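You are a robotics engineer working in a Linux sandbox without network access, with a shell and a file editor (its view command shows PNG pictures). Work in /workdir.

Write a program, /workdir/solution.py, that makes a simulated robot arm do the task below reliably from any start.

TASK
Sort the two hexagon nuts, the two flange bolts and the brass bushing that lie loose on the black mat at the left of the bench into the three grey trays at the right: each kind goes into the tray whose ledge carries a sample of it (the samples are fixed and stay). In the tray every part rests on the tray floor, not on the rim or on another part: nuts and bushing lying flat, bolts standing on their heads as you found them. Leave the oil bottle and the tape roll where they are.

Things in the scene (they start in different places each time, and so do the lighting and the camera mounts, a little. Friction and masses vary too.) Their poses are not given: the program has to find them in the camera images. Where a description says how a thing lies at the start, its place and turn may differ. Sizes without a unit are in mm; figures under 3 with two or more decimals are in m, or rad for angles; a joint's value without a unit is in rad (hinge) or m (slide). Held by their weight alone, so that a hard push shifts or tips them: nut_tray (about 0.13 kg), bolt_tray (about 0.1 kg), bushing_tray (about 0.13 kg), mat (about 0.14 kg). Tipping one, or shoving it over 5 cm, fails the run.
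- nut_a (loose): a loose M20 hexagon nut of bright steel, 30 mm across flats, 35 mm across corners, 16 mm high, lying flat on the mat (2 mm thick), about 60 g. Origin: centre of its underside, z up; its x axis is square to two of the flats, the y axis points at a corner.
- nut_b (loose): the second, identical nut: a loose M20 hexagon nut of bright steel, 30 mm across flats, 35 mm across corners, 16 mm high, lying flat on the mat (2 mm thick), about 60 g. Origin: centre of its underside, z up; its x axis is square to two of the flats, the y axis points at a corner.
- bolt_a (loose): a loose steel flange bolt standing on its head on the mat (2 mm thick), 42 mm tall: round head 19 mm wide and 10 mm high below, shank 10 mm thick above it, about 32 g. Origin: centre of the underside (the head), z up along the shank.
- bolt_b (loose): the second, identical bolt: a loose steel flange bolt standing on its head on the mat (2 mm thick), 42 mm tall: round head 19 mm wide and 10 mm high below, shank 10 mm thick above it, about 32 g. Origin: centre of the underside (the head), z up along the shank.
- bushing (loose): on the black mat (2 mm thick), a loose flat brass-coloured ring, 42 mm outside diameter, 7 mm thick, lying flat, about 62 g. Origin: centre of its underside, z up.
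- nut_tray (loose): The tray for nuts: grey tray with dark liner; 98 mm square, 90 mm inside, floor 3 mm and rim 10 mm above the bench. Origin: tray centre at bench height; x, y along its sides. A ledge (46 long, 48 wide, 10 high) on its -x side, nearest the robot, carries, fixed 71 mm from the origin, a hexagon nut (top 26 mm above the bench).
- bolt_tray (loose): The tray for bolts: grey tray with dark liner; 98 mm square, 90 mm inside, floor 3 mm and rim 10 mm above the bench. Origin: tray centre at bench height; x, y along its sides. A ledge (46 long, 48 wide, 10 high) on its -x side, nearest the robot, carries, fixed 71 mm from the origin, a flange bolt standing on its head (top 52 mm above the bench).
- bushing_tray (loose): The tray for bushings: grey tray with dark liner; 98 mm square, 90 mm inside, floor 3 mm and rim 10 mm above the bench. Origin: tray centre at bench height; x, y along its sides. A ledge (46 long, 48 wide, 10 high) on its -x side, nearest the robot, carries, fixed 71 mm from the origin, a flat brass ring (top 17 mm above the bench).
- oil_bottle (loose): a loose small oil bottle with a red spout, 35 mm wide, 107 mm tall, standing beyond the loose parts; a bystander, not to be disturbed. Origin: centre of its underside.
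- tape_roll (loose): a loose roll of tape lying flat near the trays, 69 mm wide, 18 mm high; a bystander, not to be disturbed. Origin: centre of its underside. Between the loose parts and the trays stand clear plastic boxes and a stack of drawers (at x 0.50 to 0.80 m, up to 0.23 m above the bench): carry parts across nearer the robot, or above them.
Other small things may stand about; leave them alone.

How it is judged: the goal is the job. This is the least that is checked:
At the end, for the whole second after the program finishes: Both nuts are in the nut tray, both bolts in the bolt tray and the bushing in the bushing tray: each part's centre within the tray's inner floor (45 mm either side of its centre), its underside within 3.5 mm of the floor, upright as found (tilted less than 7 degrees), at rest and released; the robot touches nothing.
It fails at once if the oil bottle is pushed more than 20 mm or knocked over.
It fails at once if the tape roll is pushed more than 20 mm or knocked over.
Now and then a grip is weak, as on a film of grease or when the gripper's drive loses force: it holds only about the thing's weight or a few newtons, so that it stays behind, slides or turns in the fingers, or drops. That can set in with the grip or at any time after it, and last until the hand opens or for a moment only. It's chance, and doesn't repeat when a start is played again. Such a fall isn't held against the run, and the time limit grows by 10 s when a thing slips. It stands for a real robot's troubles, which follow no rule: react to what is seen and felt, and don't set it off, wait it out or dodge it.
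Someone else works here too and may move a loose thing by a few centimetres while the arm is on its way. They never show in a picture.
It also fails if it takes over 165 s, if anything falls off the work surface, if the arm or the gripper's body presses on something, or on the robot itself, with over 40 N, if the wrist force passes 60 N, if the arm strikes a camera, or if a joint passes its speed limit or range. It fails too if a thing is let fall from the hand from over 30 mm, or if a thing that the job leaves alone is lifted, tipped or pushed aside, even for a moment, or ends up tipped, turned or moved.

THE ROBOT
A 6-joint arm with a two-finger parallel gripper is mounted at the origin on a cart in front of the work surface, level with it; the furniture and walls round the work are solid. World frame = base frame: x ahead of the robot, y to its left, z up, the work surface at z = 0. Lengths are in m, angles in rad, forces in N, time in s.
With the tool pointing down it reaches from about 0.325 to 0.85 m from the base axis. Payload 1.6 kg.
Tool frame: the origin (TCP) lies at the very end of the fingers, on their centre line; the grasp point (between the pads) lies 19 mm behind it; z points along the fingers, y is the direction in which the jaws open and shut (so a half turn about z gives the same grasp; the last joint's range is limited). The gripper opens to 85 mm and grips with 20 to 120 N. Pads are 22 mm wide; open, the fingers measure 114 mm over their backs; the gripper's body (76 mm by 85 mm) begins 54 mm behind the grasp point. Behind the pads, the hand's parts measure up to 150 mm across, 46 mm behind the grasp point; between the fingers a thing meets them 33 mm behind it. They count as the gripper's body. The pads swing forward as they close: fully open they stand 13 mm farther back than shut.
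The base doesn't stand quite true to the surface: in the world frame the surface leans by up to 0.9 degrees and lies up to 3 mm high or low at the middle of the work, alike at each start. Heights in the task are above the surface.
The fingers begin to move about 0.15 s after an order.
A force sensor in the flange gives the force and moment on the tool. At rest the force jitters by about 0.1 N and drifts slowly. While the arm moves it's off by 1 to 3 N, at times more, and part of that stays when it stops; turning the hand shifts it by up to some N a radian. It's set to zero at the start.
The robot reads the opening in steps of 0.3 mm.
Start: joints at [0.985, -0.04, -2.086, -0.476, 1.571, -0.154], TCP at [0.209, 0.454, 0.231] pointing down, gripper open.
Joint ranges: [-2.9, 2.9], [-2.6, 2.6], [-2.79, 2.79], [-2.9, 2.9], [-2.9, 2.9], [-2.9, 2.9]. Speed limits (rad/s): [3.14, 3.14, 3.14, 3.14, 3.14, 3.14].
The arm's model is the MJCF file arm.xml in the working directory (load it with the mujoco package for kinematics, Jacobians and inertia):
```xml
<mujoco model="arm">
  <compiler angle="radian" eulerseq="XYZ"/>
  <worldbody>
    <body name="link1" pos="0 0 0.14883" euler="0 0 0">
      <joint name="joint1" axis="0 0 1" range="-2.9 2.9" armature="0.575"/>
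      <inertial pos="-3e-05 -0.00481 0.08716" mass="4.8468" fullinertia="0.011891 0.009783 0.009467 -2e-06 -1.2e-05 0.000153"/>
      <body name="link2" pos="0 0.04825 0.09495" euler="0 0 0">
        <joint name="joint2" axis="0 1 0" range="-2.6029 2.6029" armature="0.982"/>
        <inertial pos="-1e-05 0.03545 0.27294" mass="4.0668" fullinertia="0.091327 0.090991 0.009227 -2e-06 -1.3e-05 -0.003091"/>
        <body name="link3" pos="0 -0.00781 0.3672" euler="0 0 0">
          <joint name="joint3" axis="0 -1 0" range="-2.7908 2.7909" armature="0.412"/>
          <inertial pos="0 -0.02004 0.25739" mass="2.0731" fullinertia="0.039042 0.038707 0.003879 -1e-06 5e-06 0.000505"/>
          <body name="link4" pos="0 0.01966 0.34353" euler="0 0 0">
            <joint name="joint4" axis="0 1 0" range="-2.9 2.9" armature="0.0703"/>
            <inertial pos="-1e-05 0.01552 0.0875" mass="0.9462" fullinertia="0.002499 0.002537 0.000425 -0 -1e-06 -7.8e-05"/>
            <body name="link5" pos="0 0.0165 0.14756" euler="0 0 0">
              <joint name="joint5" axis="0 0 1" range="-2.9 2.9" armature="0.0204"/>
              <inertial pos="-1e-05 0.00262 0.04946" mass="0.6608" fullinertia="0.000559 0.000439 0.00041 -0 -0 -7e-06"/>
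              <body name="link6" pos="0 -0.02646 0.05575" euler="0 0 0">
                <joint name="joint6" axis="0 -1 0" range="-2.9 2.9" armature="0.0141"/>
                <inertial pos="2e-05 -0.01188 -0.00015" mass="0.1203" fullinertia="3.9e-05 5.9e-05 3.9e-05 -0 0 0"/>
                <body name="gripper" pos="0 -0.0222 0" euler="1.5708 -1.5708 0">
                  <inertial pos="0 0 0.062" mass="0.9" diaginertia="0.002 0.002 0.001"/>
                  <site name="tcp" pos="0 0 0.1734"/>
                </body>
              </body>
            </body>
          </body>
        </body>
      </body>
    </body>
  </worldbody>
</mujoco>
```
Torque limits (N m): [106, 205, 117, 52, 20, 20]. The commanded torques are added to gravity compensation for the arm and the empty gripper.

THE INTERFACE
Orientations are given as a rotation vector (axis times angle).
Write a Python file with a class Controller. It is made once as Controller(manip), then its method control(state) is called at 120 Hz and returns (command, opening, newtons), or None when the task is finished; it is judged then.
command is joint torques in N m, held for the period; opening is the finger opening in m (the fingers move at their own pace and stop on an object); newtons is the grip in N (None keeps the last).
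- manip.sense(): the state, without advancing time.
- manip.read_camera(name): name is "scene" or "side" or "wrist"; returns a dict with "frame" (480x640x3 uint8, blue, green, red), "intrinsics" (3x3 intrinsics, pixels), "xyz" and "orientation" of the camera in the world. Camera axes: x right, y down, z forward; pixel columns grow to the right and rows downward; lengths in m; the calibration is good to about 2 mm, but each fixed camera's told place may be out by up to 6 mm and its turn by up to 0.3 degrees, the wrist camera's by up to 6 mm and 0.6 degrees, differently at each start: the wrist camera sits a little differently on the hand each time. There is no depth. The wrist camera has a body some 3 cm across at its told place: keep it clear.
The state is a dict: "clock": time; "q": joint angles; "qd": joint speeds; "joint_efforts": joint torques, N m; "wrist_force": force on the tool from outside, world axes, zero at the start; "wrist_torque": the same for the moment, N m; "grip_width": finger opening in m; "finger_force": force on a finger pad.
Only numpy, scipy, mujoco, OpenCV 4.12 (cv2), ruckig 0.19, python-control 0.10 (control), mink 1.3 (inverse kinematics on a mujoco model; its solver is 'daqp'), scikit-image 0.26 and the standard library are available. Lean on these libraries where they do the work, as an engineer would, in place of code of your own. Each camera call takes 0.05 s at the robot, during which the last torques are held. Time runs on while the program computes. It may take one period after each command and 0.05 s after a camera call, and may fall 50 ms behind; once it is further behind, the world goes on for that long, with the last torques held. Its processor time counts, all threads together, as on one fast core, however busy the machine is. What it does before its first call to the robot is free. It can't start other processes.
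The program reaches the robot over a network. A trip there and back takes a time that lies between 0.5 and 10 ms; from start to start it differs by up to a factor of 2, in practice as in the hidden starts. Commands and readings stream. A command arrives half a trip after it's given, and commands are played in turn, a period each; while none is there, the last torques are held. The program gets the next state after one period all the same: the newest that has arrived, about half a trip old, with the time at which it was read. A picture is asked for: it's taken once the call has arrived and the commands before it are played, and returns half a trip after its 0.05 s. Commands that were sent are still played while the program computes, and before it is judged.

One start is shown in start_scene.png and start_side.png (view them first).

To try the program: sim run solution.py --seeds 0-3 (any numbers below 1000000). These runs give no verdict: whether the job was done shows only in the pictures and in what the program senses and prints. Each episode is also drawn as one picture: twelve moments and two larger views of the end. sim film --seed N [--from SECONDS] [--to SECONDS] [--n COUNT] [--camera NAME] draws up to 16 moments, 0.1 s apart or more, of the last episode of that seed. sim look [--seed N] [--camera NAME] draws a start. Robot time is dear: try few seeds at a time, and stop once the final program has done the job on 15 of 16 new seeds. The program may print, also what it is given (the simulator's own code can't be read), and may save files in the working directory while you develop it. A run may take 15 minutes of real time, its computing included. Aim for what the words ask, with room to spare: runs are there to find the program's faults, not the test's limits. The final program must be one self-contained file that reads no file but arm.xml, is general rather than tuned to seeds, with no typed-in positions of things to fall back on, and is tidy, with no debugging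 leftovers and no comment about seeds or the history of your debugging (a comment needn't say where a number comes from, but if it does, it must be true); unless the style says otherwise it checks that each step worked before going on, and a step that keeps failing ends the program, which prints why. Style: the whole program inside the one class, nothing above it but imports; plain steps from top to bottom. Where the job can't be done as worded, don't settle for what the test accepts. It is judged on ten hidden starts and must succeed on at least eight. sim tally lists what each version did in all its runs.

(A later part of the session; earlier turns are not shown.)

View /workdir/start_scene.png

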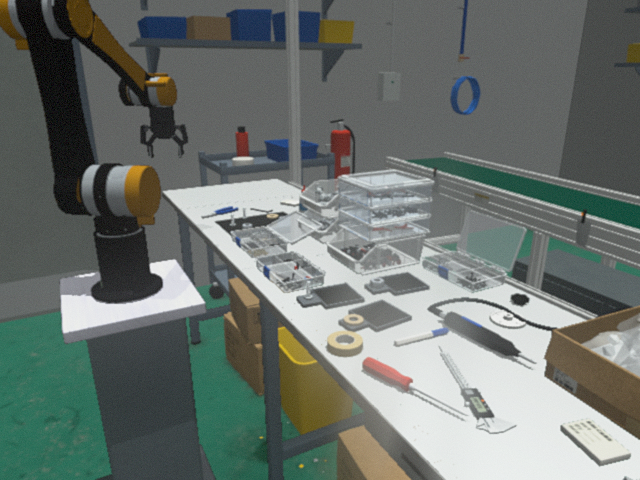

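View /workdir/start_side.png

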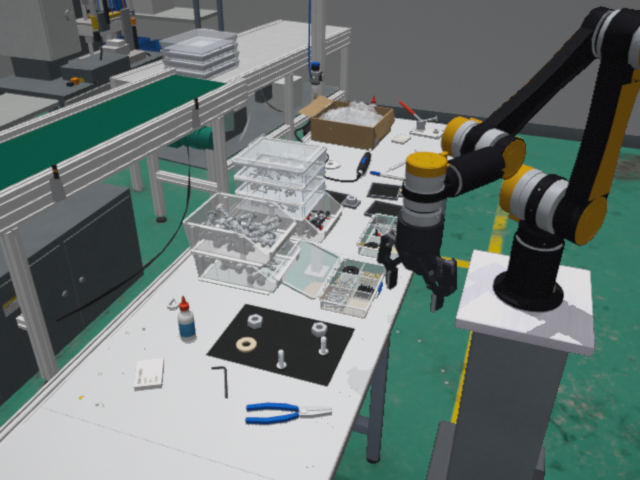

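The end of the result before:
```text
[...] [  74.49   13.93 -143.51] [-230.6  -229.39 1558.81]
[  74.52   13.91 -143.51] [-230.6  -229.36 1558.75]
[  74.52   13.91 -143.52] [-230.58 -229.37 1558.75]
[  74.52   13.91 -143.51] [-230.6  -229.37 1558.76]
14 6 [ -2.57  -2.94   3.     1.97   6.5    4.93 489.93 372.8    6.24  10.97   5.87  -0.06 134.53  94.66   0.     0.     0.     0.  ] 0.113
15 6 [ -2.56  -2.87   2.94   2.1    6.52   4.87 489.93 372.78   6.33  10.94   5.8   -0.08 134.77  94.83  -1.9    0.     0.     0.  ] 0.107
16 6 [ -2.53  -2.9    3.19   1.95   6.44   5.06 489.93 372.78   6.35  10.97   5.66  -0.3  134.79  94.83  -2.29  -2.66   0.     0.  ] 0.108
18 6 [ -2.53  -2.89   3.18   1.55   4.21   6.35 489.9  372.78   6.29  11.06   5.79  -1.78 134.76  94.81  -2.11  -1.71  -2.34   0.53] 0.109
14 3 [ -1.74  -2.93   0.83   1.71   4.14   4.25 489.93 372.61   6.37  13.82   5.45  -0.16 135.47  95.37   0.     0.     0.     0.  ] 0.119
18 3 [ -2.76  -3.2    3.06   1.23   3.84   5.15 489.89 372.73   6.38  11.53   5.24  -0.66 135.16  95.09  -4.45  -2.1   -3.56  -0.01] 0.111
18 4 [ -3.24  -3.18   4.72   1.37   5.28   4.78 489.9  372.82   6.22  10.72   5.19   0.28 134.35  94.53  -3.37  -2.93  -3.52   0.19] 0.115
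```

```bash
cd /workdir; cat > solution.py <<'E'
from types import SimpleNamespace as Record

import cv2
import mink
import mujoco
import numpy as np
import ruckig
from scipy.interpolate import BPoly, CubicSpline
from scipy.ndimage import map_coordinates
from scipy.optimize import least_squares, linear_sum_assignment
from scipy.spatial.transform import Rotation


class Controller:
    """Sorts nuts, bolts and a bushing from the mat into the trays that carry their samples.

    The steps are generators that yield one command per period. A hand pose is
    (x, y, z, yaw, pitch, roll) of the TCP; with the angles at zero the tool points
    down, the jaws open along y and the wrist camera is on the +x side.
    """

    class Failed(Exception):
        """A step did not have the effect it should have."""

    DT = 1 / 120
    KP = np.array([750, 1200, 600, 110, 30, 16.0])
    KD = np.array([32, 50, 22, 3.5, 1.0, 0.6])
    DRY_FRICTION = np.array([1.7, 5.0, 2.8, 0.95, 0.42, 0.45])
    VISCOUS_FRICTION = np.array([1.3, 2.0, 1.2, 0.6, 0.3, 0.2])

    COUNT = {"bushing": 1, "nut": 2, "bolt": 2}
    MAT_TOP, TRAY_FLOOR, TRAY_RIM = 0.002, 0.003, 0.010
    TRAY_HALF, SAMPLE_OFFSET = 0.045, 0.071
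    LANE_X = 0.39  # the hand crosses the bench here, short of the tall boxes
    CARRY = 0.068  # height of a carried part's underside above the bench
    GRIP_FORCE = 50.0
    TRIES = 4

    def __init__(self, manip):
        cv2.setNumThreads(1)
        self.manip = manip
        self.model = mujoco.MjModel.from_xml_path("arm.xml")
        self.model.opt.gravity[:] = 0  # the robot compensates gravity itself
        self.data = mujoco.MjData(self.model)
        self.ik_state = mink.Configuration(self.model)
        self.ik_task = mink.FrameTask("tcp", "site", 1.0, 0.3)
        self.shapes = self.make_shapes()
        self.mount = np.zeros(6)  # correction to the wrist camera's told place and turn
        self.mat = None  # centre of its top (3), rotation vector (3), half sides (2)
        self.trays, self.parts = {}, []
        self.integral = np.zeros(6)
        self.opening = 0.085
        self.held_width = self.lost_at = None
        self.steps = self.run()

    def control(self, state):
        self.state = state
        return next(self.steps, None)

    # ------------------------------------------------------------------ the job

    def run(self):
        self.q_goal = np.array(self.state["q"])
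        place, turn = self.tcp()
        self.pose = np.r_[place, Rotation.from_matrix(turn * [1, -1, -1]).as_euler("ZYX")]
        try:
            yield from self.insist(self.find_work_areas)
            yield from self.insist(self.calibrate)
            yield from self.insist(self.find_parts)
            yield from self.insist(self.find_trays)
            while waiting := [part for part in self.parts if not self.is_sorted(part)]:
                yield from self.insist(self.sort_part, max(waiting, key=self.ease))
            print("All five parts were seen upright in their trays.")
        except self.Failed as why:
            print(f"Giving up: {why}")
        yield from self.wait(0.1)

    def insist(self, step, *args):
        for _ in range(self.TRIES):
            try:
                return (yield from step(*args))
            except self.Failed as why:
                reason = why
                print(f"{self.state['clock']:.1f} s, {step.__name__}: {why}")
        raise self.Failed(f"{step.__name__} keeps failing: {reason}")

    def find_work_areas(self):
        """Roughly locate the mat and the group of trays with the fixed cameras."""
        side = yield from self.look("side")
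        scene = yield from self.look("scene")
        mats, trays = self.dark_patches(side, 1), self.dark_patches(scene, -1)
        if not mats or not trays:
            raise self.Failed("the fixed cameras do not show the mat and the trays")
        centre, sides, degrees = cv2.minAreaRect(max(mats, key=cv2.contourArea))
        self.mat = np.r_[centre, self.MAT_TOP, 0, 0, np.radians(degrees), np.array(sides) / 2]
        trays = np.vstack(trays)
        self.tray_area = (trays.min(0) + trays.max(0)) / 2

    def calibrate(self):
        """Fit the wrist camera's mount and the bench plane to the mat's edges in five views."""
        views = []
        for offset in [(0, 0, 0.19, 3.0, 0, 0), (0, -0.02, 0.18, 1.5, 0, 0),
                       (-0.02, 0.07, 0.16, 0, 0, -0.35), (-0.02, -0.04, 0.18, 0, 0, 0.3),
                       (-0.04, 0, 0.22, 0, 0, 0)]:
            yield from self.move(np.r_[self.mat[:2], 0, 0, 0, 0] + offset)
            views.append((yield from self.look()))

        def misses(fit):
            return np.concatenate([
                ((self.project(view, self.mat_points(fit[6:], spots), fit[:6]) - pixels) * normals).sum(1)
                for view, (spots, pixels, normals) in zip(views, edges)])

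        fit = np.r_[self.mount, self.mat]
        for reach in (32, 8, 4):
            edges = [self.mat_edges(view, fit, reach) for view in views]
            result = least_squares(misses, fit, loss="cauchy", f_scale=reach / 8, x_scale=0.01, max_nfev=25)
            fit = result.x
        if np.sum(np.abs(result.fun) < 0.6) < 50 * len(views) or np.abs(fit[:6]).max() > 0.025:
            raise self.Failed("the views of the mat do not agree")
        self.mount, self.mat = fit[:6], fit[6:]

    def find_parts(self):
        view = yield from self.look()
        self.parts = []
        for kind, count in self.COUNT.items():
            for _ in range(count):
                part = self.find(view, kind, self.mat[:2], self.mat[6:].max(), others=self.parts, within=self.on_mat)
                if part.score < 0.35:
                    raise self.Failed(f"a {kind} is missing from the mat")
                self.parts.append(part)

    def find_trays(self):
        """Locate the three trays and tell them apart by the samples on their ledges."""
        yield from self.travel(np.r_[self.tray_area - [0.07, 0], 0.30, 0, 0, 0])
        view = yield from self.look()
        trays = []
        for _ in self.COUNT:
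            trays.append(self.find(view, "tray", self.tray_area, 0.2, lift=0, others=trays))
        scores = np.array([[self.find(view, kind, self.sample_place(tray), 0.005, lift=self.TRAY_RIM).score
                            for tray in trays] for kind in self.COUNT])
        rows, order = linear_sum_assignment(scores, maximize=True)
        if min(tray.score for tray in trays) < 0.3 or np.median(scores[rows, order]) < 0.3:
            raise self.Failed("the three trays and their samples are not all recognised")
        self.trays = {kind: trays[i] for kind, i in zip(self.COUNT, order)}

    def sort_part(self, part):
        yield from self.pick(part)
        yield from self.place(part)
        yield from self.check(part)

    def pick(self, part):
        shape = self.shapes[part.shape]
        self.opening = shape.width + 0.018
        yaw, _ = self.best_grasp(part)
        yield from self.travel(self.viewpoint(part.xy, yaw))
        yield from self.locate(part, 0.06)
        for _ in range(self.TRIES):
            before = part.xy
            yaw, _ = self.best_grasp(part)
            yield from self.move(np.r_[part.xy, part.z + 0.058, yaw, 0, 0])
            yield from self.locate(part, 0.05)
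            if np.linalg.norm(part.xy - before) < 0.003:
                break
        else:
            raise self.Failed(f"the {shape.kind} does not stay in one place")
        grasp = np.r_[before, part.z + shape.grip_height, yaw, 0, 0]
        if (yield from self.move(grasp, speed=0.1, touch=10)):
            raise self.Failed(f"the fingers met something on the way to the {shape.kind}")
        yield from self.grip(shape)
        yield from self.rise(self.CARRY + shape.grip_height)
        self.check_grip(part)

    def place(self, part):
        shape = self.shapes[part.shape]
        tray = self.trays[shape.kind]
        yield from self.travel(self.viewpoint(tray.xy, tray.yaw, self.CARRY + shape.grip_height))
        self.check_grip(part)
        yield from self.locate_tray(tray)
        for _ in range(self.TRIES):
            before = tray.xy
            spot, yaw = self.best_spot(part, tray)
            floor = self.bench(spot) + self.TRAY_FLOOR + shape.grip_height
            yield from self.move(np.r_[spot, floor + 0.055, yaw, 0, 0])
            self.check_grip(part)
            yield from self.locate_tray(tray)
            if np.linalg.norm(tray.xy - before) < 0.004:
                break
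        else:
            raise self.Failed(f"the {shape.kind} tray does not stay in one place")
        if not (yield from self.move(np.r_[spot, floor + 0.008, yaw, 0, 0], speed=0.06, touch=7)):
            yield from self.move(np.r_[spot, floor - 0.004, yaw, 0, 0], speed=0.015, touch=4)
        self.check_grip(part)
        part.xy = spot
        yield from self.release(shape.width + 0.012)
        yield from self.rise(self.CARRY)

    def check(self, part):
        tray = self.trays[self.shapes[part.shape].kind]
        yield from self.travel(self.viewpoint(tray.xy, tray.yaw))
        yield from self.locate_tray(tray)
        yield from self.locate(part, 0.02)
        if not self.is_sorted(part):
            raise self.Failed(f"the {part.shape} is not on its tray's floor")

    def locate(self, part, reach):
        view = yield from self.look()
        others = [other for other in self.parts if other is not part]
        for radius in (0.006, reach):
            seen = self.find(view, part.shape, part.xy, radius, others=others)
            if seen.score > 0.4:
                vars(part).update(vars(seen))
                return
        raise self.Failed(f"the {part.shape} is not where it was")

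    def locate_tray(self, tray):
        view = yield from self.look()
        seen = self.find(view, "tray", tray.xy, 0.06, lift=0)
        if seen.score < 0.25:
            raise self.Failed("a tray is not where it was")
        vars(tray).update(vars(seen))

    def grip(self, shape):
        self.opening = 0.0
        yield from self.wait_for_fingers()
        if abs(self.state["grip_width"] - shape.width) > 0.003:
            raise self.Failed(f"the fingers closed to {self.state['grip_width'] * 1000:.0f} mm on the {shape.kind}")
        self.held_width, self.lost_at = shape.width, None

    def check_grip(self, part):
        if self.lost_at is not None:
            part.xy = self.lost_at[:2]
            self.held_width = self.lost_at = None
            raise self.Failed(f"the {part.shape} slipped out of the fingers")

    def release(self, opening):
        self.opening, self.held_width = opening, None
        yield from self.wait_for_fingers()

    # ------------------------------------------------------------------ planning

    @staticmethod
    def turned(xy, yaw):
        return np.asarray(xy) @ np.array([[np.cos(yaw), np.sin(yaw)], [-np.sin(yaw), np.cos(yaw)]])

    def bench(self, xy):
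        """Height of the bench top, from the plane of the mat."""
        normal = Rotation.from_rotvec(self.mat[3:6]).apply([0, 0, 1])
        return self.mat[2] - self.MAT_TOP - (xy - self.mat[:2]) @ normal[:2] / normal[2]

    def beyond_mat(self, xy):
        return (np.abs(self.turned(xy - self.mat[:2], -self.mat[5])) - self.mat[6:]).max(-1)

    def on_mat(self, xy):
        return self.beyond_mat(xy) < 0

    def room_in_tray(self, xy, tray):
        return self.TRAY_HALF - np.abs(self.turned(xy - tray.xy, -tray.yaw)).max(-1)

    def sample_place(self, tray):
        return tray.xy + self.turned([-self.SAMPLE_OFFSET, 0], tray.yaw)

    def is_sorted(self, part):
        return part.shape in self.trays and self.room_in_tray(part.xy, self.trays[part.shape]) > self.shapes[part.shape].radius

    def viewpoint(self, xy, yaw, height=0.08):
        """The hand pose that has the wrist camera nearly straight above xy."""
        return np.r_[xy - self.turned([0.06, -0.014], yaw), self.bench(xy) + height, yaw, 0, 0]

    def finger_room(self, part, xy, yaw):
        """Gap between the nearest other part and the fingers, opened round this part at xy."""
        half = np.array([0.012, self.shapes[part.shape].width / 2 + 0.024])
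        return min(np.linalg.norm(np.maximum(np.abs(self.turned(other.xy - xy, -yaw)) - half, 0))
                   - self.shapes[other.shape].radius for other in self.parts if other is not part)

    def best_grasp(self, part):
        """The hand's yaw that keeps clear of the other parts and of what stands round the mat."""
        def merit(yaw):
            knuckles = part.xy + self.turned([[0, 0.07], [0, -0.07]], yaw)
            overhang = max(self.beyond_mat(knuckles).max() - 0.015, 0) if self.on_mat(part.xy) else 0
            return min(self.finger_room(part, part.xy, yaw), 0.012) - 0.2 * overhang - 0.001 * abs(yaw)

        step = self.shapes[part.shape].grasp_step
        yaws = part.yaw % step + step * np.arange(-12, 13)
        yaw = max(yaws[(yaws > -0.8) & (yaws < 2.4)], key=merit)
        return yaw, merit(yaw)

    def ease(self, part):
        """Parts with room round them go first, and of those the tall ones."""
        return min(self.best_grasp(part)[1], 0.003), self.shapes[part.shape].height, -part.xy[0]

    def best_spot(self, part, tray):
        """A place and hand yaw in the tray, clear of rim and parts, that leaves room for a twin."""
        shape = self.shapes[part.shape]
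        favourite = np.array([0.0, 0.0])
        if self.COUNT[shape.kind] > 1:
            taken = any(other is not part and self.room_in_tray(other.xy, tray) > 0 for other in self.parts)
            favourite[0] = -0.021 if taken else 0.021

        def merit(choice):
            xy, yaw = choice
            tips = xy + self.turned([[0, 1], [0, -1]], yaw) * (shape.width / 2 + 0.015)
            gaps = [np.linalg.norm(other.xy - xy) - shape.radius - self.shapes[other.shape].radius
                    for other in self.parts if other is not part]
            room = min(0.005, *gaps, self.finger_room(part, xy, yaw),
                       self.room_in_tray(xy, tray) - shape.radius, self.room_in_tray(tips, tray).min())
            return room - 0.01 * np.linalg.norm(xy - tray.xy - self.turned(favourite, tray.yaw)) - 0.001 * (yaw - tray.yaw)

        grid = np.linspace(-0.028, 0.028, 9)
        return max(((tray.xy + self.turned([x, y], tray.yaw), tray.yaw + turn)
                    for x in grid for y in grid for turn in (0, np.pi / 2)), key=merit)

    # ------------------------------------------------------------------ seeing

    def make_shapes(self):
        """Each shape is a set of convex solids (for its silhouette) and of edge loops on top."""
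        def loop(radius, z, corners=24):
            angle = (np.arange(corners) + 0.5) * 2 * np.pi / corners
            return np.c_[radius * np.cos(angle), radius * np.sin(angle), np.full(corners, z)]

        def prism(radius, low, high, corners=24):
            return np.vstack([loop(radius, low, corners), loop(radius, high, corners)])

        def box(x0, x1, half):
            return np.array([[x, y, z] for x in (x0, x1) for y in (-half, half) for z in (0, self.TRAY_RIM)])

        bolt = [prism(0.0095, 0, 0.010), prism(0.005, 0.010, 0.042)]
        return {
            "nut": Record(kind="nut", solids=[prism(0.0173, 0, 0.016, 6)], loops=[loop(0.0085, 0.016)],
                          yaws=np.radians(np.arange(0, 60, 4)), height=0.016, radius=0.0175,
                          width=0.030, grip_height=0.002, grasp_step=np.pi / 3),
            "bushing": Record(kind="bushing", solids=[prism(0.021, 0, 0.007)], loops=[loop(0.0095, 0.007)],
                              yaws=[0.0], height=0.007, radius=0.021,
                              width=0.042, grip_height=-0.0005, grasp_step=np.pi / 12),
            "bolt": Record(kind="bolt", solids=bolt, loops=[], yaws=[0.0], height=0.042, radius=0.012,
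                           width=0.010, grip_height=0.013, grasp_step=np.pi / 12),
            "tray": Record(solids=[box(-0.049, 0.049, 0.049), box(-0.095, -0.045, 0.024)], loops=[],
                           yaws=np.radians(np.arange(-30, 31, 2)), height=0.010, radius=0.049),
        }

    def look(self, name="wrist"):
        yield from self.wait(0.15)
        yield self.command(np.zeros(6))  # joint friction holds the arm while the program computes
        picture = self.manip.read_camera(name)
        return Record(frame=picture["frame"], grey=picture["frame"].max(2).astype(np.float32),
                      intrinsics=np.array(picture["intrinsics"]), xyz=np.array(picture["xyz"]),
                      turn=Rotation.from_rotvec(picture["orientation"]).as_matrix(), on_wrist=name == "wrist")

    def camera(self, view, mount=None):
        """The camera's place, and the matrix from world directions to pixels."""
        mount = (self.mount if mount is None else mount) * view.on_wrist
        turn = view.turn @ cv2.Rodrigues(mount[3:])[0]
        return view.xyz + view.turn @ mount[:3], view.intrinsics @ turn.T

    def project(self, view, points, mount=None):
        eye, matrix = self.camera(view, mount)
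        rays = (points - eye) @ matrix.T
        return rays[:, :2] / rays[:, 2:]

    def top_view(self, view, image, corner, z, size, step):
        """The image resampled on a level plane: columns run along x and rows along y from corner."""
        eye, matrix = self.camera(view)
        plane = np.c_[[step, 0, 0], [0, step, 0], np.r_[corner, z] - eye]
        return cv2.warpPerspective(image, matrix @ plane, (size, size), borderMode=cv2.BORDER_REPLICATE,
                                   flags=cv2.INTER_LINEAR | cv2.WARP_INVERSE_MAP)

    def dark_patches(self, view, side):
        """Outlines of the wide, dark, colourless patches within reach on one side (1 left, -1 right)."""
        corner, step = np.array([0.30, 0.4 * side - 0.26]), 0.002
        top = self.top_view(view, cv2.blur(view.frame, (3, 3)), corner, 0, 260, step)
        white = np.percentile(top, 75)
        dark = (top.max(2) < 0.55 * white) & (np.ptp(top, axis=2) < 0.12 * white)
        patches = np.zeros(dark.shape, np.uint8)
        outlines, _ = cv2.findContours(dark.astype(np.uint8), cv2.RETR_EXTERNAL, cv2.CHAIN_APPROX_SIMPLE)
        cv2.drawContours(patches, outlines, -1, 1, cv2.FILLED)
        patches = cv2.morphologyEx(patches, cv2.MORPH_OPEN, np.ones((33, 33)), borderValue=0)
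        outlines, _ = cv2.findContours(patches, cv2.RETR_EXTERNAL, cv2.CHAIN_APPROX_SIMPLE)
        return [np.float32(corner + outline[:, 0] * step) for outline in outlines]

    @staticmethod
    def mat_points(mat, spots):
        return (spots * mat[6:]) @ cv2.Rodrigues(mat[3:6])[0].T[:2] + mat[:3]

    def mat_edges(self, view, fit, reach):
        """For spots along the mat's border, the sharpest dark-to-bright step within reach pixels."""
        outward = np.repeat([[1, 0], [-1, 0], [0, 1], [0, -1]], 20, axis=0)
        along = outward @ [[0, 1], [-1, 0]]
        spots = outward + along * np.tile(np.linspace(-0.9, 0.9, 20), 4)[:, None]
        pixels, ahead = (self.project(view, self.mat_points(fit[6:], s), fit[:6]) for s in (spots, spots + 0.01 * along))
        normals = (ahead - pixels) @ [[0, 1], [-1, 0]]
        normals /= np.linalg.norm(normals, axis=1, keepdims=True)
        offsets = np.arange(-reach, reach, 0.125)
        lines = pixels[:, None] + offsets[:, None] * normals[:, None]
        profile = map_coordinates(cv2.GaussianBlur(view.grey, (0, 0), 0.8), [lines[..., 1], lines[..., 0]], mode="nearest")
        rise = profile[:, 8:] - profile[:, :-8]
        pixels = pixels + offsets[rise.argmax(1) + 4, None] * normals
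        u, v = pixels.T
        clear_of_fingers = (v < 295) | ((u > 190) & (u < 360) & (v < 400))
        good = (rise.max(1) > 10) & (v > 4) & clear_of_fingers
        return spots[good], pixels[good], normals[good]

    def edge_field(self, view, corner, z, size, step):
        """Edge strength (0 to 1) times the doubled edge angle's cosine and sine: blind to shading."""
        top = cv2.GaussianBlur(np.log(self.top_view(view, view.grey, corner, z, size, step) + 60), (0, 0), 0.9)
        gx, gy = (cv2.Sobel(top, cv2.CV_32F, *order, scale=1 / 8) for order in ((1, 0), (0, 1)))
        strength = cv2.magnitude(gx, gy)
        scale = (strength + 1e-6) * (cv2.dilate(strength, np.ones((5, 5))) + 0.015)
        return cv2.merge([(gx * gx - gy * gy) / scale, 2 * gx * gy / scale])

    def template(self, shape, eye, yaw, half, step):
        """The edge field a shape would give on the plane of its top, seen from eye (relative to its base)."""
        def pixels(points):
            xy = self.turned(points[:, :2], yaw)
            xy = eye[:2] + (xy - eye[:2]) * (eye[2] - shape.height) / (eye[2] - points[:, 2:])
            return np.int32(np.round(((xy / step + half) * 3 + 1) * 16))

        size = 2 * half + 1
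        mask = np.zeros((3 * size, 3 * size), np.uint8)
        for solid in shape.solids:
            cv2.fillConvexPoly(mask, cv2.convexHull(pixels(solid)), 255, shift=4)
        for hole in shape.loops:
            cv2.fillConvexPoly(mask, pixels(hole), 0, shift=4)
        mask = cv2.GaussianBlur(np.float32(cv2.resize(mask, (size, size), interpolation=cv2.INTER_AREA)), (3, 3), 0.5)
        gx, gy = cv2.Scharr(mask, cv2.CV_32F, 1, 0), cv2.Scharr(mask, cv2.CV_32F, 0, 1)
        strength = cv2.magnitude(gx, gy)
        scale = (strength + 1e-6) * strength.sum()
        return cv2.merge([(gx * gx - gy * gy) / scale, 2 * gx * gy / scale])

    def match(self, view, name, centre, reach, z, yaws, step, allowed):
        """The best fit of a shape with its base at height z within a square round centre."""
        shape = self.shapes[name]
        eye = self.camera(view)[0] - np.r_[centre, z]
        extent = max(np.linalg.norm(solid[:, :2], axis=1).max() for solid in shape.solids)
        half = int((extent + shape.height * np.abs(eye[:2]).max() / eye[2]) / step) + 4
        shifts = int(np.ceil(reach / step))
        field = self.edge_field(view, centre - (half + shifts) * step, z + shape.height, 2 * (half + shifts) + 1, step)
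        places = centre + step * (np.indices((2 * shifts + 1,) * 2).T - shifts).reshape(-1, 2)
        free = allowed(places)
        best = Record(shape=name, xy=centre, z=z, yaw=0.0, score=0.0)
        for yaw in yaws if free.any() else []:
            scores = cv2.matchTemplate(field, self.template(shape, eye, yaw, half, step), cv2.TM_CCORR).ravel() * free
            if scores.max() > best.score:
                best.xy, best.yaw, best.score = places[scores.argmax()], yaw, scores.max()
        return best

    def find(self, view, name, centre, reach, lift=0.0025, others=(), within=None):
        """Search for a shape lying lift above the bench, in tiles small enough to share one perspective."""
        def allowed(places):
            free = within(places) if within else np.ones(len(places), bool)
            for other in others:
                free &= np.linalg.norm(places - other.xy, axis=1) > 0.8 * (shape.radius + self.shapes[other.shape].radius)
            return free

        shape = self.shapes[name]
        distance = view.xyz[2] - lift
        pixel = distance / view.intrinsics[0, 0]
        coarse = max(pixel, shape.radius / 25)
        tiles = int(np.ceil(reach * shape.height / (0.002 * distance)))
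        offsets = (2 * np.arange(tiles) + 1 - tiles) * reach / tiles
        best = max((self.match(view, name, centre + [x, y], reach / tiles, self.bench(centre) + lift, shape.yaws, coarse, allowed)
                    for x in offsets for y in offsets), key=lambda fit: fit.score)
        yaws = best.yaw + (shape.yaws[1] - shape.yaws[0]) * np.linspace(-1, 1, 5) if len(shape.yaws) > 1 else shape.yaws
        for _ in range(2):
            best = self.match(view, name, best.xy, 0.003, self.bench(best.xy) + lift, yaws, max(0.8 * pixel, coarse / 2), allowed)
            yaws = [best.yaw]
        return best

    # ------------------------------------------------------------------ moving

    def tcp(self):
        self.data.qpos[:] = self.state["q"]
        mujoco.mj_kinematics(self.model, self.data)
        site = self.data.site("tcp")
        return site.xpos.copy(), site.xmat.reshape(3, 3).copy()

    def joints_for(self, pose, q):
        turn = Rotation.from_euler("ZYX", pose[3:]).as_matrix() * [1, -1, -1]
        self.ik_task.set_target(mink.SE3.from_rotation_and_translation(mink.SO3.from_matrix(turn), pose[:3]))
        self.ik_state.update(q)
        for _ in range(20):
            change = mink.solve_ik(self.ik_state, [self.ik_task], 1.0, "daqp", 1e-8, limits=[])
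            self.ik_state.integrate_inplace(change, 1.0)
            if np.any(np.abs(self.ik_state.q) > self.model.jnt_range[:, 1] - 0.03):
                break
            if np.abs(change).max() < 1e-3:
                return self.ik_state.q
        raise self.Failed(f"the hand cannot reach {np.round(pose, 2)}")

    def travel(self, pose):
        """Go to a pose at a safe height, by the lane if the way leads past the boxes."""
        yield from self.rise(self.CARRY - 0.015)
        via = []
        if abs(pose[1] - self.pose[1]) > 0.25:
            via = np.linspace(self.pose, pose, 6)[1:-1]
            via[:, 0] = self.LANE_X
            via[:, 1] = np.repeat([self.pose[1], pose[1]], 2)
        yield from self.move(pose, via, speed=0.7)

    def rise(self, height):
        z = self.bench(self.pose[:2]) + height
        if z > self.pose[2]:
            yield from self.move(np.r_[self.pose[:2], z, self.pose[3:]], speed=0.2)

    def move(self, pose, via=(), speed=0.4, touch=None):
        """Follow a Bezier curve to pose. With touch, stop and return True on that much upward force."""
        curve = BPoly(np.array([self.pose, *via, pose])[:, None], [0, 1])
        knots = np.linspace(0, 1, 7 + 3 * len(via))
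        joints = [self.q_goal]
        for knot in knots[1:]:
            joints.append(self.joints_for(curve(knot), joints[-1]))
        path = CubicSpline(knots, joints)
        radians = max(np.abs(path(knots, 1)).max(), 1e-3)
        metres = max(np.linalg.norm(curve(knots, 1)[:, :3], axis=1).max(), 1e-4)
        limits = ruckig.InputParameter(1)
        limits.current_position, limits.target_position = [0.0], [1.0]
        limits.max_velocity = [min(2.0 / radians, speed / metres)]
        limits.max_acceleration = [min(6.0 / radians, 1.5 / metres)]
        limits.max_jerk = [8 * limits.max_acceleration[0]]
        timing = ruckig.Trajectory(1)
        ruckig.Ruckig(1).calculate(limits, timing)

        force = start_force = np.array(self.state["wrist_force"])
        for t in np.arange(0, timing.duration + self.DT, self.DT):
            (s,), (rate,), (gain,) = timing.at_time(t)
            self.pose, self.q_goal = curve(s), path(s)
            yield self.servo(path(s, 1) * rate, path(s, 2) * rate**2 + path(s, 1) * gain)
            force = force + 0.4 * (self.state["wrist_force"] - force)
            if touch and force[2] - start_force[2] > touch:
                return True
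        return False

    def wait(self, seconds):
        for _ in range(round(seconds / self.DT)):
            yield self.servo(np.zeros(6), np.zeros(6))

    def wait_for_fingers(self):
        yield from self.wait(0.25)
        for _ in range(15):
            width = self.state["grip_width"]
            yield from self.wait(0.1)
            if abs(self.state["grip_width"] - width) < 0.0005:
                return

    def servo(self, speed, acceleration):
        """PID on the joints, with inertia and friction fed forward. Notes where a held part is lost."""
        if self.held_width and self.lost_at is None and self.state["grip_width"] < self.held_width - 0.005:
            self.lost_at = self.tcp()[0]
        self.data.qpos[:], self.data.qvel[:], self.data.qacc[:] = self.q_goal, speed, acceleration
        mujoco.mj_inverse(self.model, self.data)
        error = self.q_goal - self.state["q"] - self.DT * speed
        self.integral = np.clip(self.integral + 4 * self.KP * error * self.DT, -self.DRY_FRICTION, self.DRY_FRICTION)
        sliding = np.clip(speed / 0.01 + 0.6 * np.tanh(error / 0.001), -1, 1)
        return self.command(self.data.qfrc_inverse + self.DRY_FRICTION * sliding + self.VISCOUS_FRICTION * speed
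                            + self.KP * error + self.KD * (speed - self.state["qd"]) + self.integral)

    def command(self, torques):
        return torques, self.opening, self.GRIP_FORCE
E
python3 - <<'E'
t=open('/workdir/solution.py').read()
t=t.replace("angle = (np.arange(corners) + 0.5) * 2 * np.pi / corners","angle = np.arange(corners) * 2 * np.pi / corners")
open('/workdir/solution.py','w').write(t)
E
cat > dev/off.py <<'E'
import sys,glob,pickle,time; sys.path[:0]=['.','dev']
from solution import *
from m import sheet
np.set_printoptions(precision=4,suppress=True,linewidth=170)
def V(p,w=True): return Record(frame=p['frame'],grey=p['frame'].max(2).astype(np.float32),intrinsics=p['intrinsics'],xyz=p['xyz'],turn=Rotation.from_rotvec(p['orientation']).as_matrix(),on_wrist=w)
for f in sorted(glob.glob('dev/p1_*.pkl')):
    P,L=pickle.load(open(f,'rb')); c=Controller(None)
    Q=[V(P[0],0),V(P[1],0)]+[V(p) for p in P[2:7]]+[V(P[2]),V(P[10])]
    def look(n=''):
        yield; return Q.pop(0)
    def no(*a,**k): yield
    c.look=look; c.move=c.travel=no
    for s in (c.find_work_areas,c.calibrate,c.find_parts,c.find_trays):
        t=time.process_time(); list(s()); print(s.__name__,time.process_time()-t,c.mat)
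    print(c.mount,c.tray_area)
    for p in c.parts:
        print(p.shape,p.xy,p.score,p.yaw)
        for i in (3,4,5,6,7):
            r=c.find(V(P[i]),p.shape,p.xy,.006); print('     ',(r.xy-p.xy)*1e3,round(r.score,2),round(r.yaw,2))
    for k in c.COUNT: print('false',k,c.find(V(P[2]),k,c.mat[:2],.13,others=c.parts,within=c.on_mat).score)
    for k,t in c.trays.items(): print(k,t,[c.find(V(P[10]),j,c.sample_place(t),.005,lift=.01).score for j in c.COUNT])
E
python3 dev/off.py
```

```text
find_work_areas 0.022522356000000077 [0.491  0.364  0.002  0.     0.     1.5708 0.092  0.133 ]
calibrate 0.2643570580000001 [ 0.49    0.373   0.0066  0.0123 -0.002   1.5699  0.0946  0.1345]
find_parts 1.9007676130000002 [ 0.49    0.373   0.0066  0.0123 -0.002   1.5699  0.0946  0.1345]
find_trays 3.8540565630000003 [ 0.49    0.373   0.0066  0.0123 -0.002   1.5699  0.0946  0.1345]
[ 0.0041 -0.0019  0.0022  0.002   0.0007  0.0043] [ 0.513 -0.347]
bushing [0.4874 0.3305] 0.7458894 0.0
      [0.     0.6823] 0.74 0.0
      [0. 0.] 0.74 0.0
      [0.   0.84] 0.7 0.0
      [0.     0.5532] 0.72 0.0
      [0.     0.3971] 0.74 0.0
nut [0.4028 0.3148] 0.65204066 0.24434609527920614
      [0.     0.6823] 0.62 0.24
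      [0.7784 0.7784] 0.62 0.24
      [0.1439 0.5756] 0.47 0.24
      [0. 0.] 0.37 0.28
      [0.     0.4429] 0.25 0.24
nut [0.5008 0.4346] 0.6509348 0.7330382858376184
      [0. 0.] 0.66 0.73
      [0. 0.] 0.64 0.73
      [0.     0.1439] 0.65 0.73
      [0. 0.] 0.64 0.73
      [0.4429 0.    ] 0.59 0.73
bolt [0.5573 0.4218] 0.66767025 0.0
      [0. 0.] 0.66 0.0
      [-0.6227  0.    ] 0.54 0.0
      [ 0.     -1.4391] 0.53 0.0
      [0. 0.] 0.62 0.0
      [-0.5536 -1.1073] 0.51 0.0
bolt [0.5727 0.3477] 0.557747 0.0
      [-0.6823  0.8529] 0.76 0.0
      [-0.7784  0.7784] 0.56 0.0
      [0.     0.7195] 0.55 0.0
      [-0.5532  1.9362] 0.51 0.0
      [0.5536 0.5536] 0.42 0.0
false bushing 0.13198678
false nut 0.15682109
false bolt 0.13189499
bushing namespace(shape='tray', xy=array([ 0.3914, -0.2813]), z=np.float64(-0.0006385072417013906), yaw=np.float64(0.0), score=np.float32(0.5918819)) [np.float32(0.4307595), np.float32(0.3040656), np.float32(0.19491643)]
nut namespace(shape='tray', xy=array([ 0.4973, -0.4274]), z=np.float64(-0.0026574629177524333), yaw=np.float64(0.10471975511965978), score=np.float32(0.63089055)) [np.float32(0.27983916), np.float32(0.4767214), np.float32(0.28195816)]
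bolt namespace(shape='tray', xy=array([ 0.6101, -0.3294]), z=np.float64(-0.0025078746380363228), yaw=np.float64(-0.017453292519943327), score=np.float32(0.64332306)) [np.float32(0.27750385), np.float32(0.19166476), np.float32(0.53681463)]
find_work_areas 0.024732936999999566 [0.486 0.378 0.002 0.    0.    0.    0.132 0.092]
calibrate 0.30981310299999976 [0.4899 0.3728 0.0062 0.0113 0.0056 0.0009 0.1342 0.0944]
find_parts 1.9251631459999992 [0.4899 0.3728 0.0062 0.0113 0.0056 0.0009 0.1342 0.0944]
find_trays 3.6766797239999995 [0.4899 0.3728 0.0062 0.0113 0.0056 0.0009 0.1342 0.0944]
[-0.0027 -0.003   0.0039  0.0021  0.007   0.0041] [ 0.525 -0.345]
bushing [0.4789 0.3118] 0.6858442 0.0
      [0.     0.1706] 0.7 0.0
      [0.     0.2173] 0.67 0.0
      [0.   0.84] 0.73 0.0
      [0. 0.] 0.73 0.0
      [0.     0.3971] 0.67 0.0
nut [0.5652 0.3563] 0.66353023 0.3490658503988659
      [0. 0.] 0.66 0.35
      [0.6227 0.    ] 0.65 0.35
      [0.     0.5757] 0.64 0.35
      [0. 0.] 0.64 0.35
      [0. 0.] 0.47 0.35
nut [0.4189 0.3536] 0.62883246 0.8377580409572782
      [0. 0.] 0.67 0.84
      [0.1557 0.    ] 0.67 0.84
      [0.     0.7196] 0.66 0.84
      [0. 0.] 0.64 0.84
      [0.     0.4429] 0.58 0.84
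bolt [0.4569 0.4374] 0.75090575 0.0
      [0. 0.] 0.59 0.0
      [0.6227 0.    ] 0.7 0.0
      [ 1.4392 -2.1588] 0.48 0.0
      [1.2447 0.    ] 0.55 0.0
      [ 1.1072 -1.1072] 0.53 0.0
bolt [0.4129 0.4215] 0.6627334 0.0
      [ 1.3645 -0.6823] 0.58 0.0
      [0.7784 0.    ] 0.75 0.0
      [ 1.4392 -0.7196] 0.58 0.0
      [1.383 0.   ] 0.51 0.0
      [ 1.2179 -0.5536] 0.54 0.0
false bushing 0.15692192
false nut 0.14232054
false bolt 0.19558664
bushing namespace(shape='tray', xy=array([ 0.3887, -0.2931]), z=np.float64(-0.0028083168840653053), yaw=np.float64(-0.1221730476396031), score=np.float32(0.59926194)) [np.float32(0.4925555), np.float32(0.31139198), np.float32(0.1262241)]
nut namespace(shape='tray', xy=array([ 0.6329, -0.3127]), z=np.float64(-0.004398251637029836), yaw=np.float64(-0.12217304763960304), score=np.float32(0.6195682)) [np.float32(0.31633204), np.float32(0.51134163), np.float32(0.4122467)]
bolt namespace(shape='tray', xy=array([ 0.4838, -0.4215]), z=np.float64(-0.004796540825297416), yaw=np.float64(0.05235987755982992), score=np.float32(0.6235258)) [np.float32(0.22090723), np.float32(0.15235788), np.float32(0.33783635)]
```

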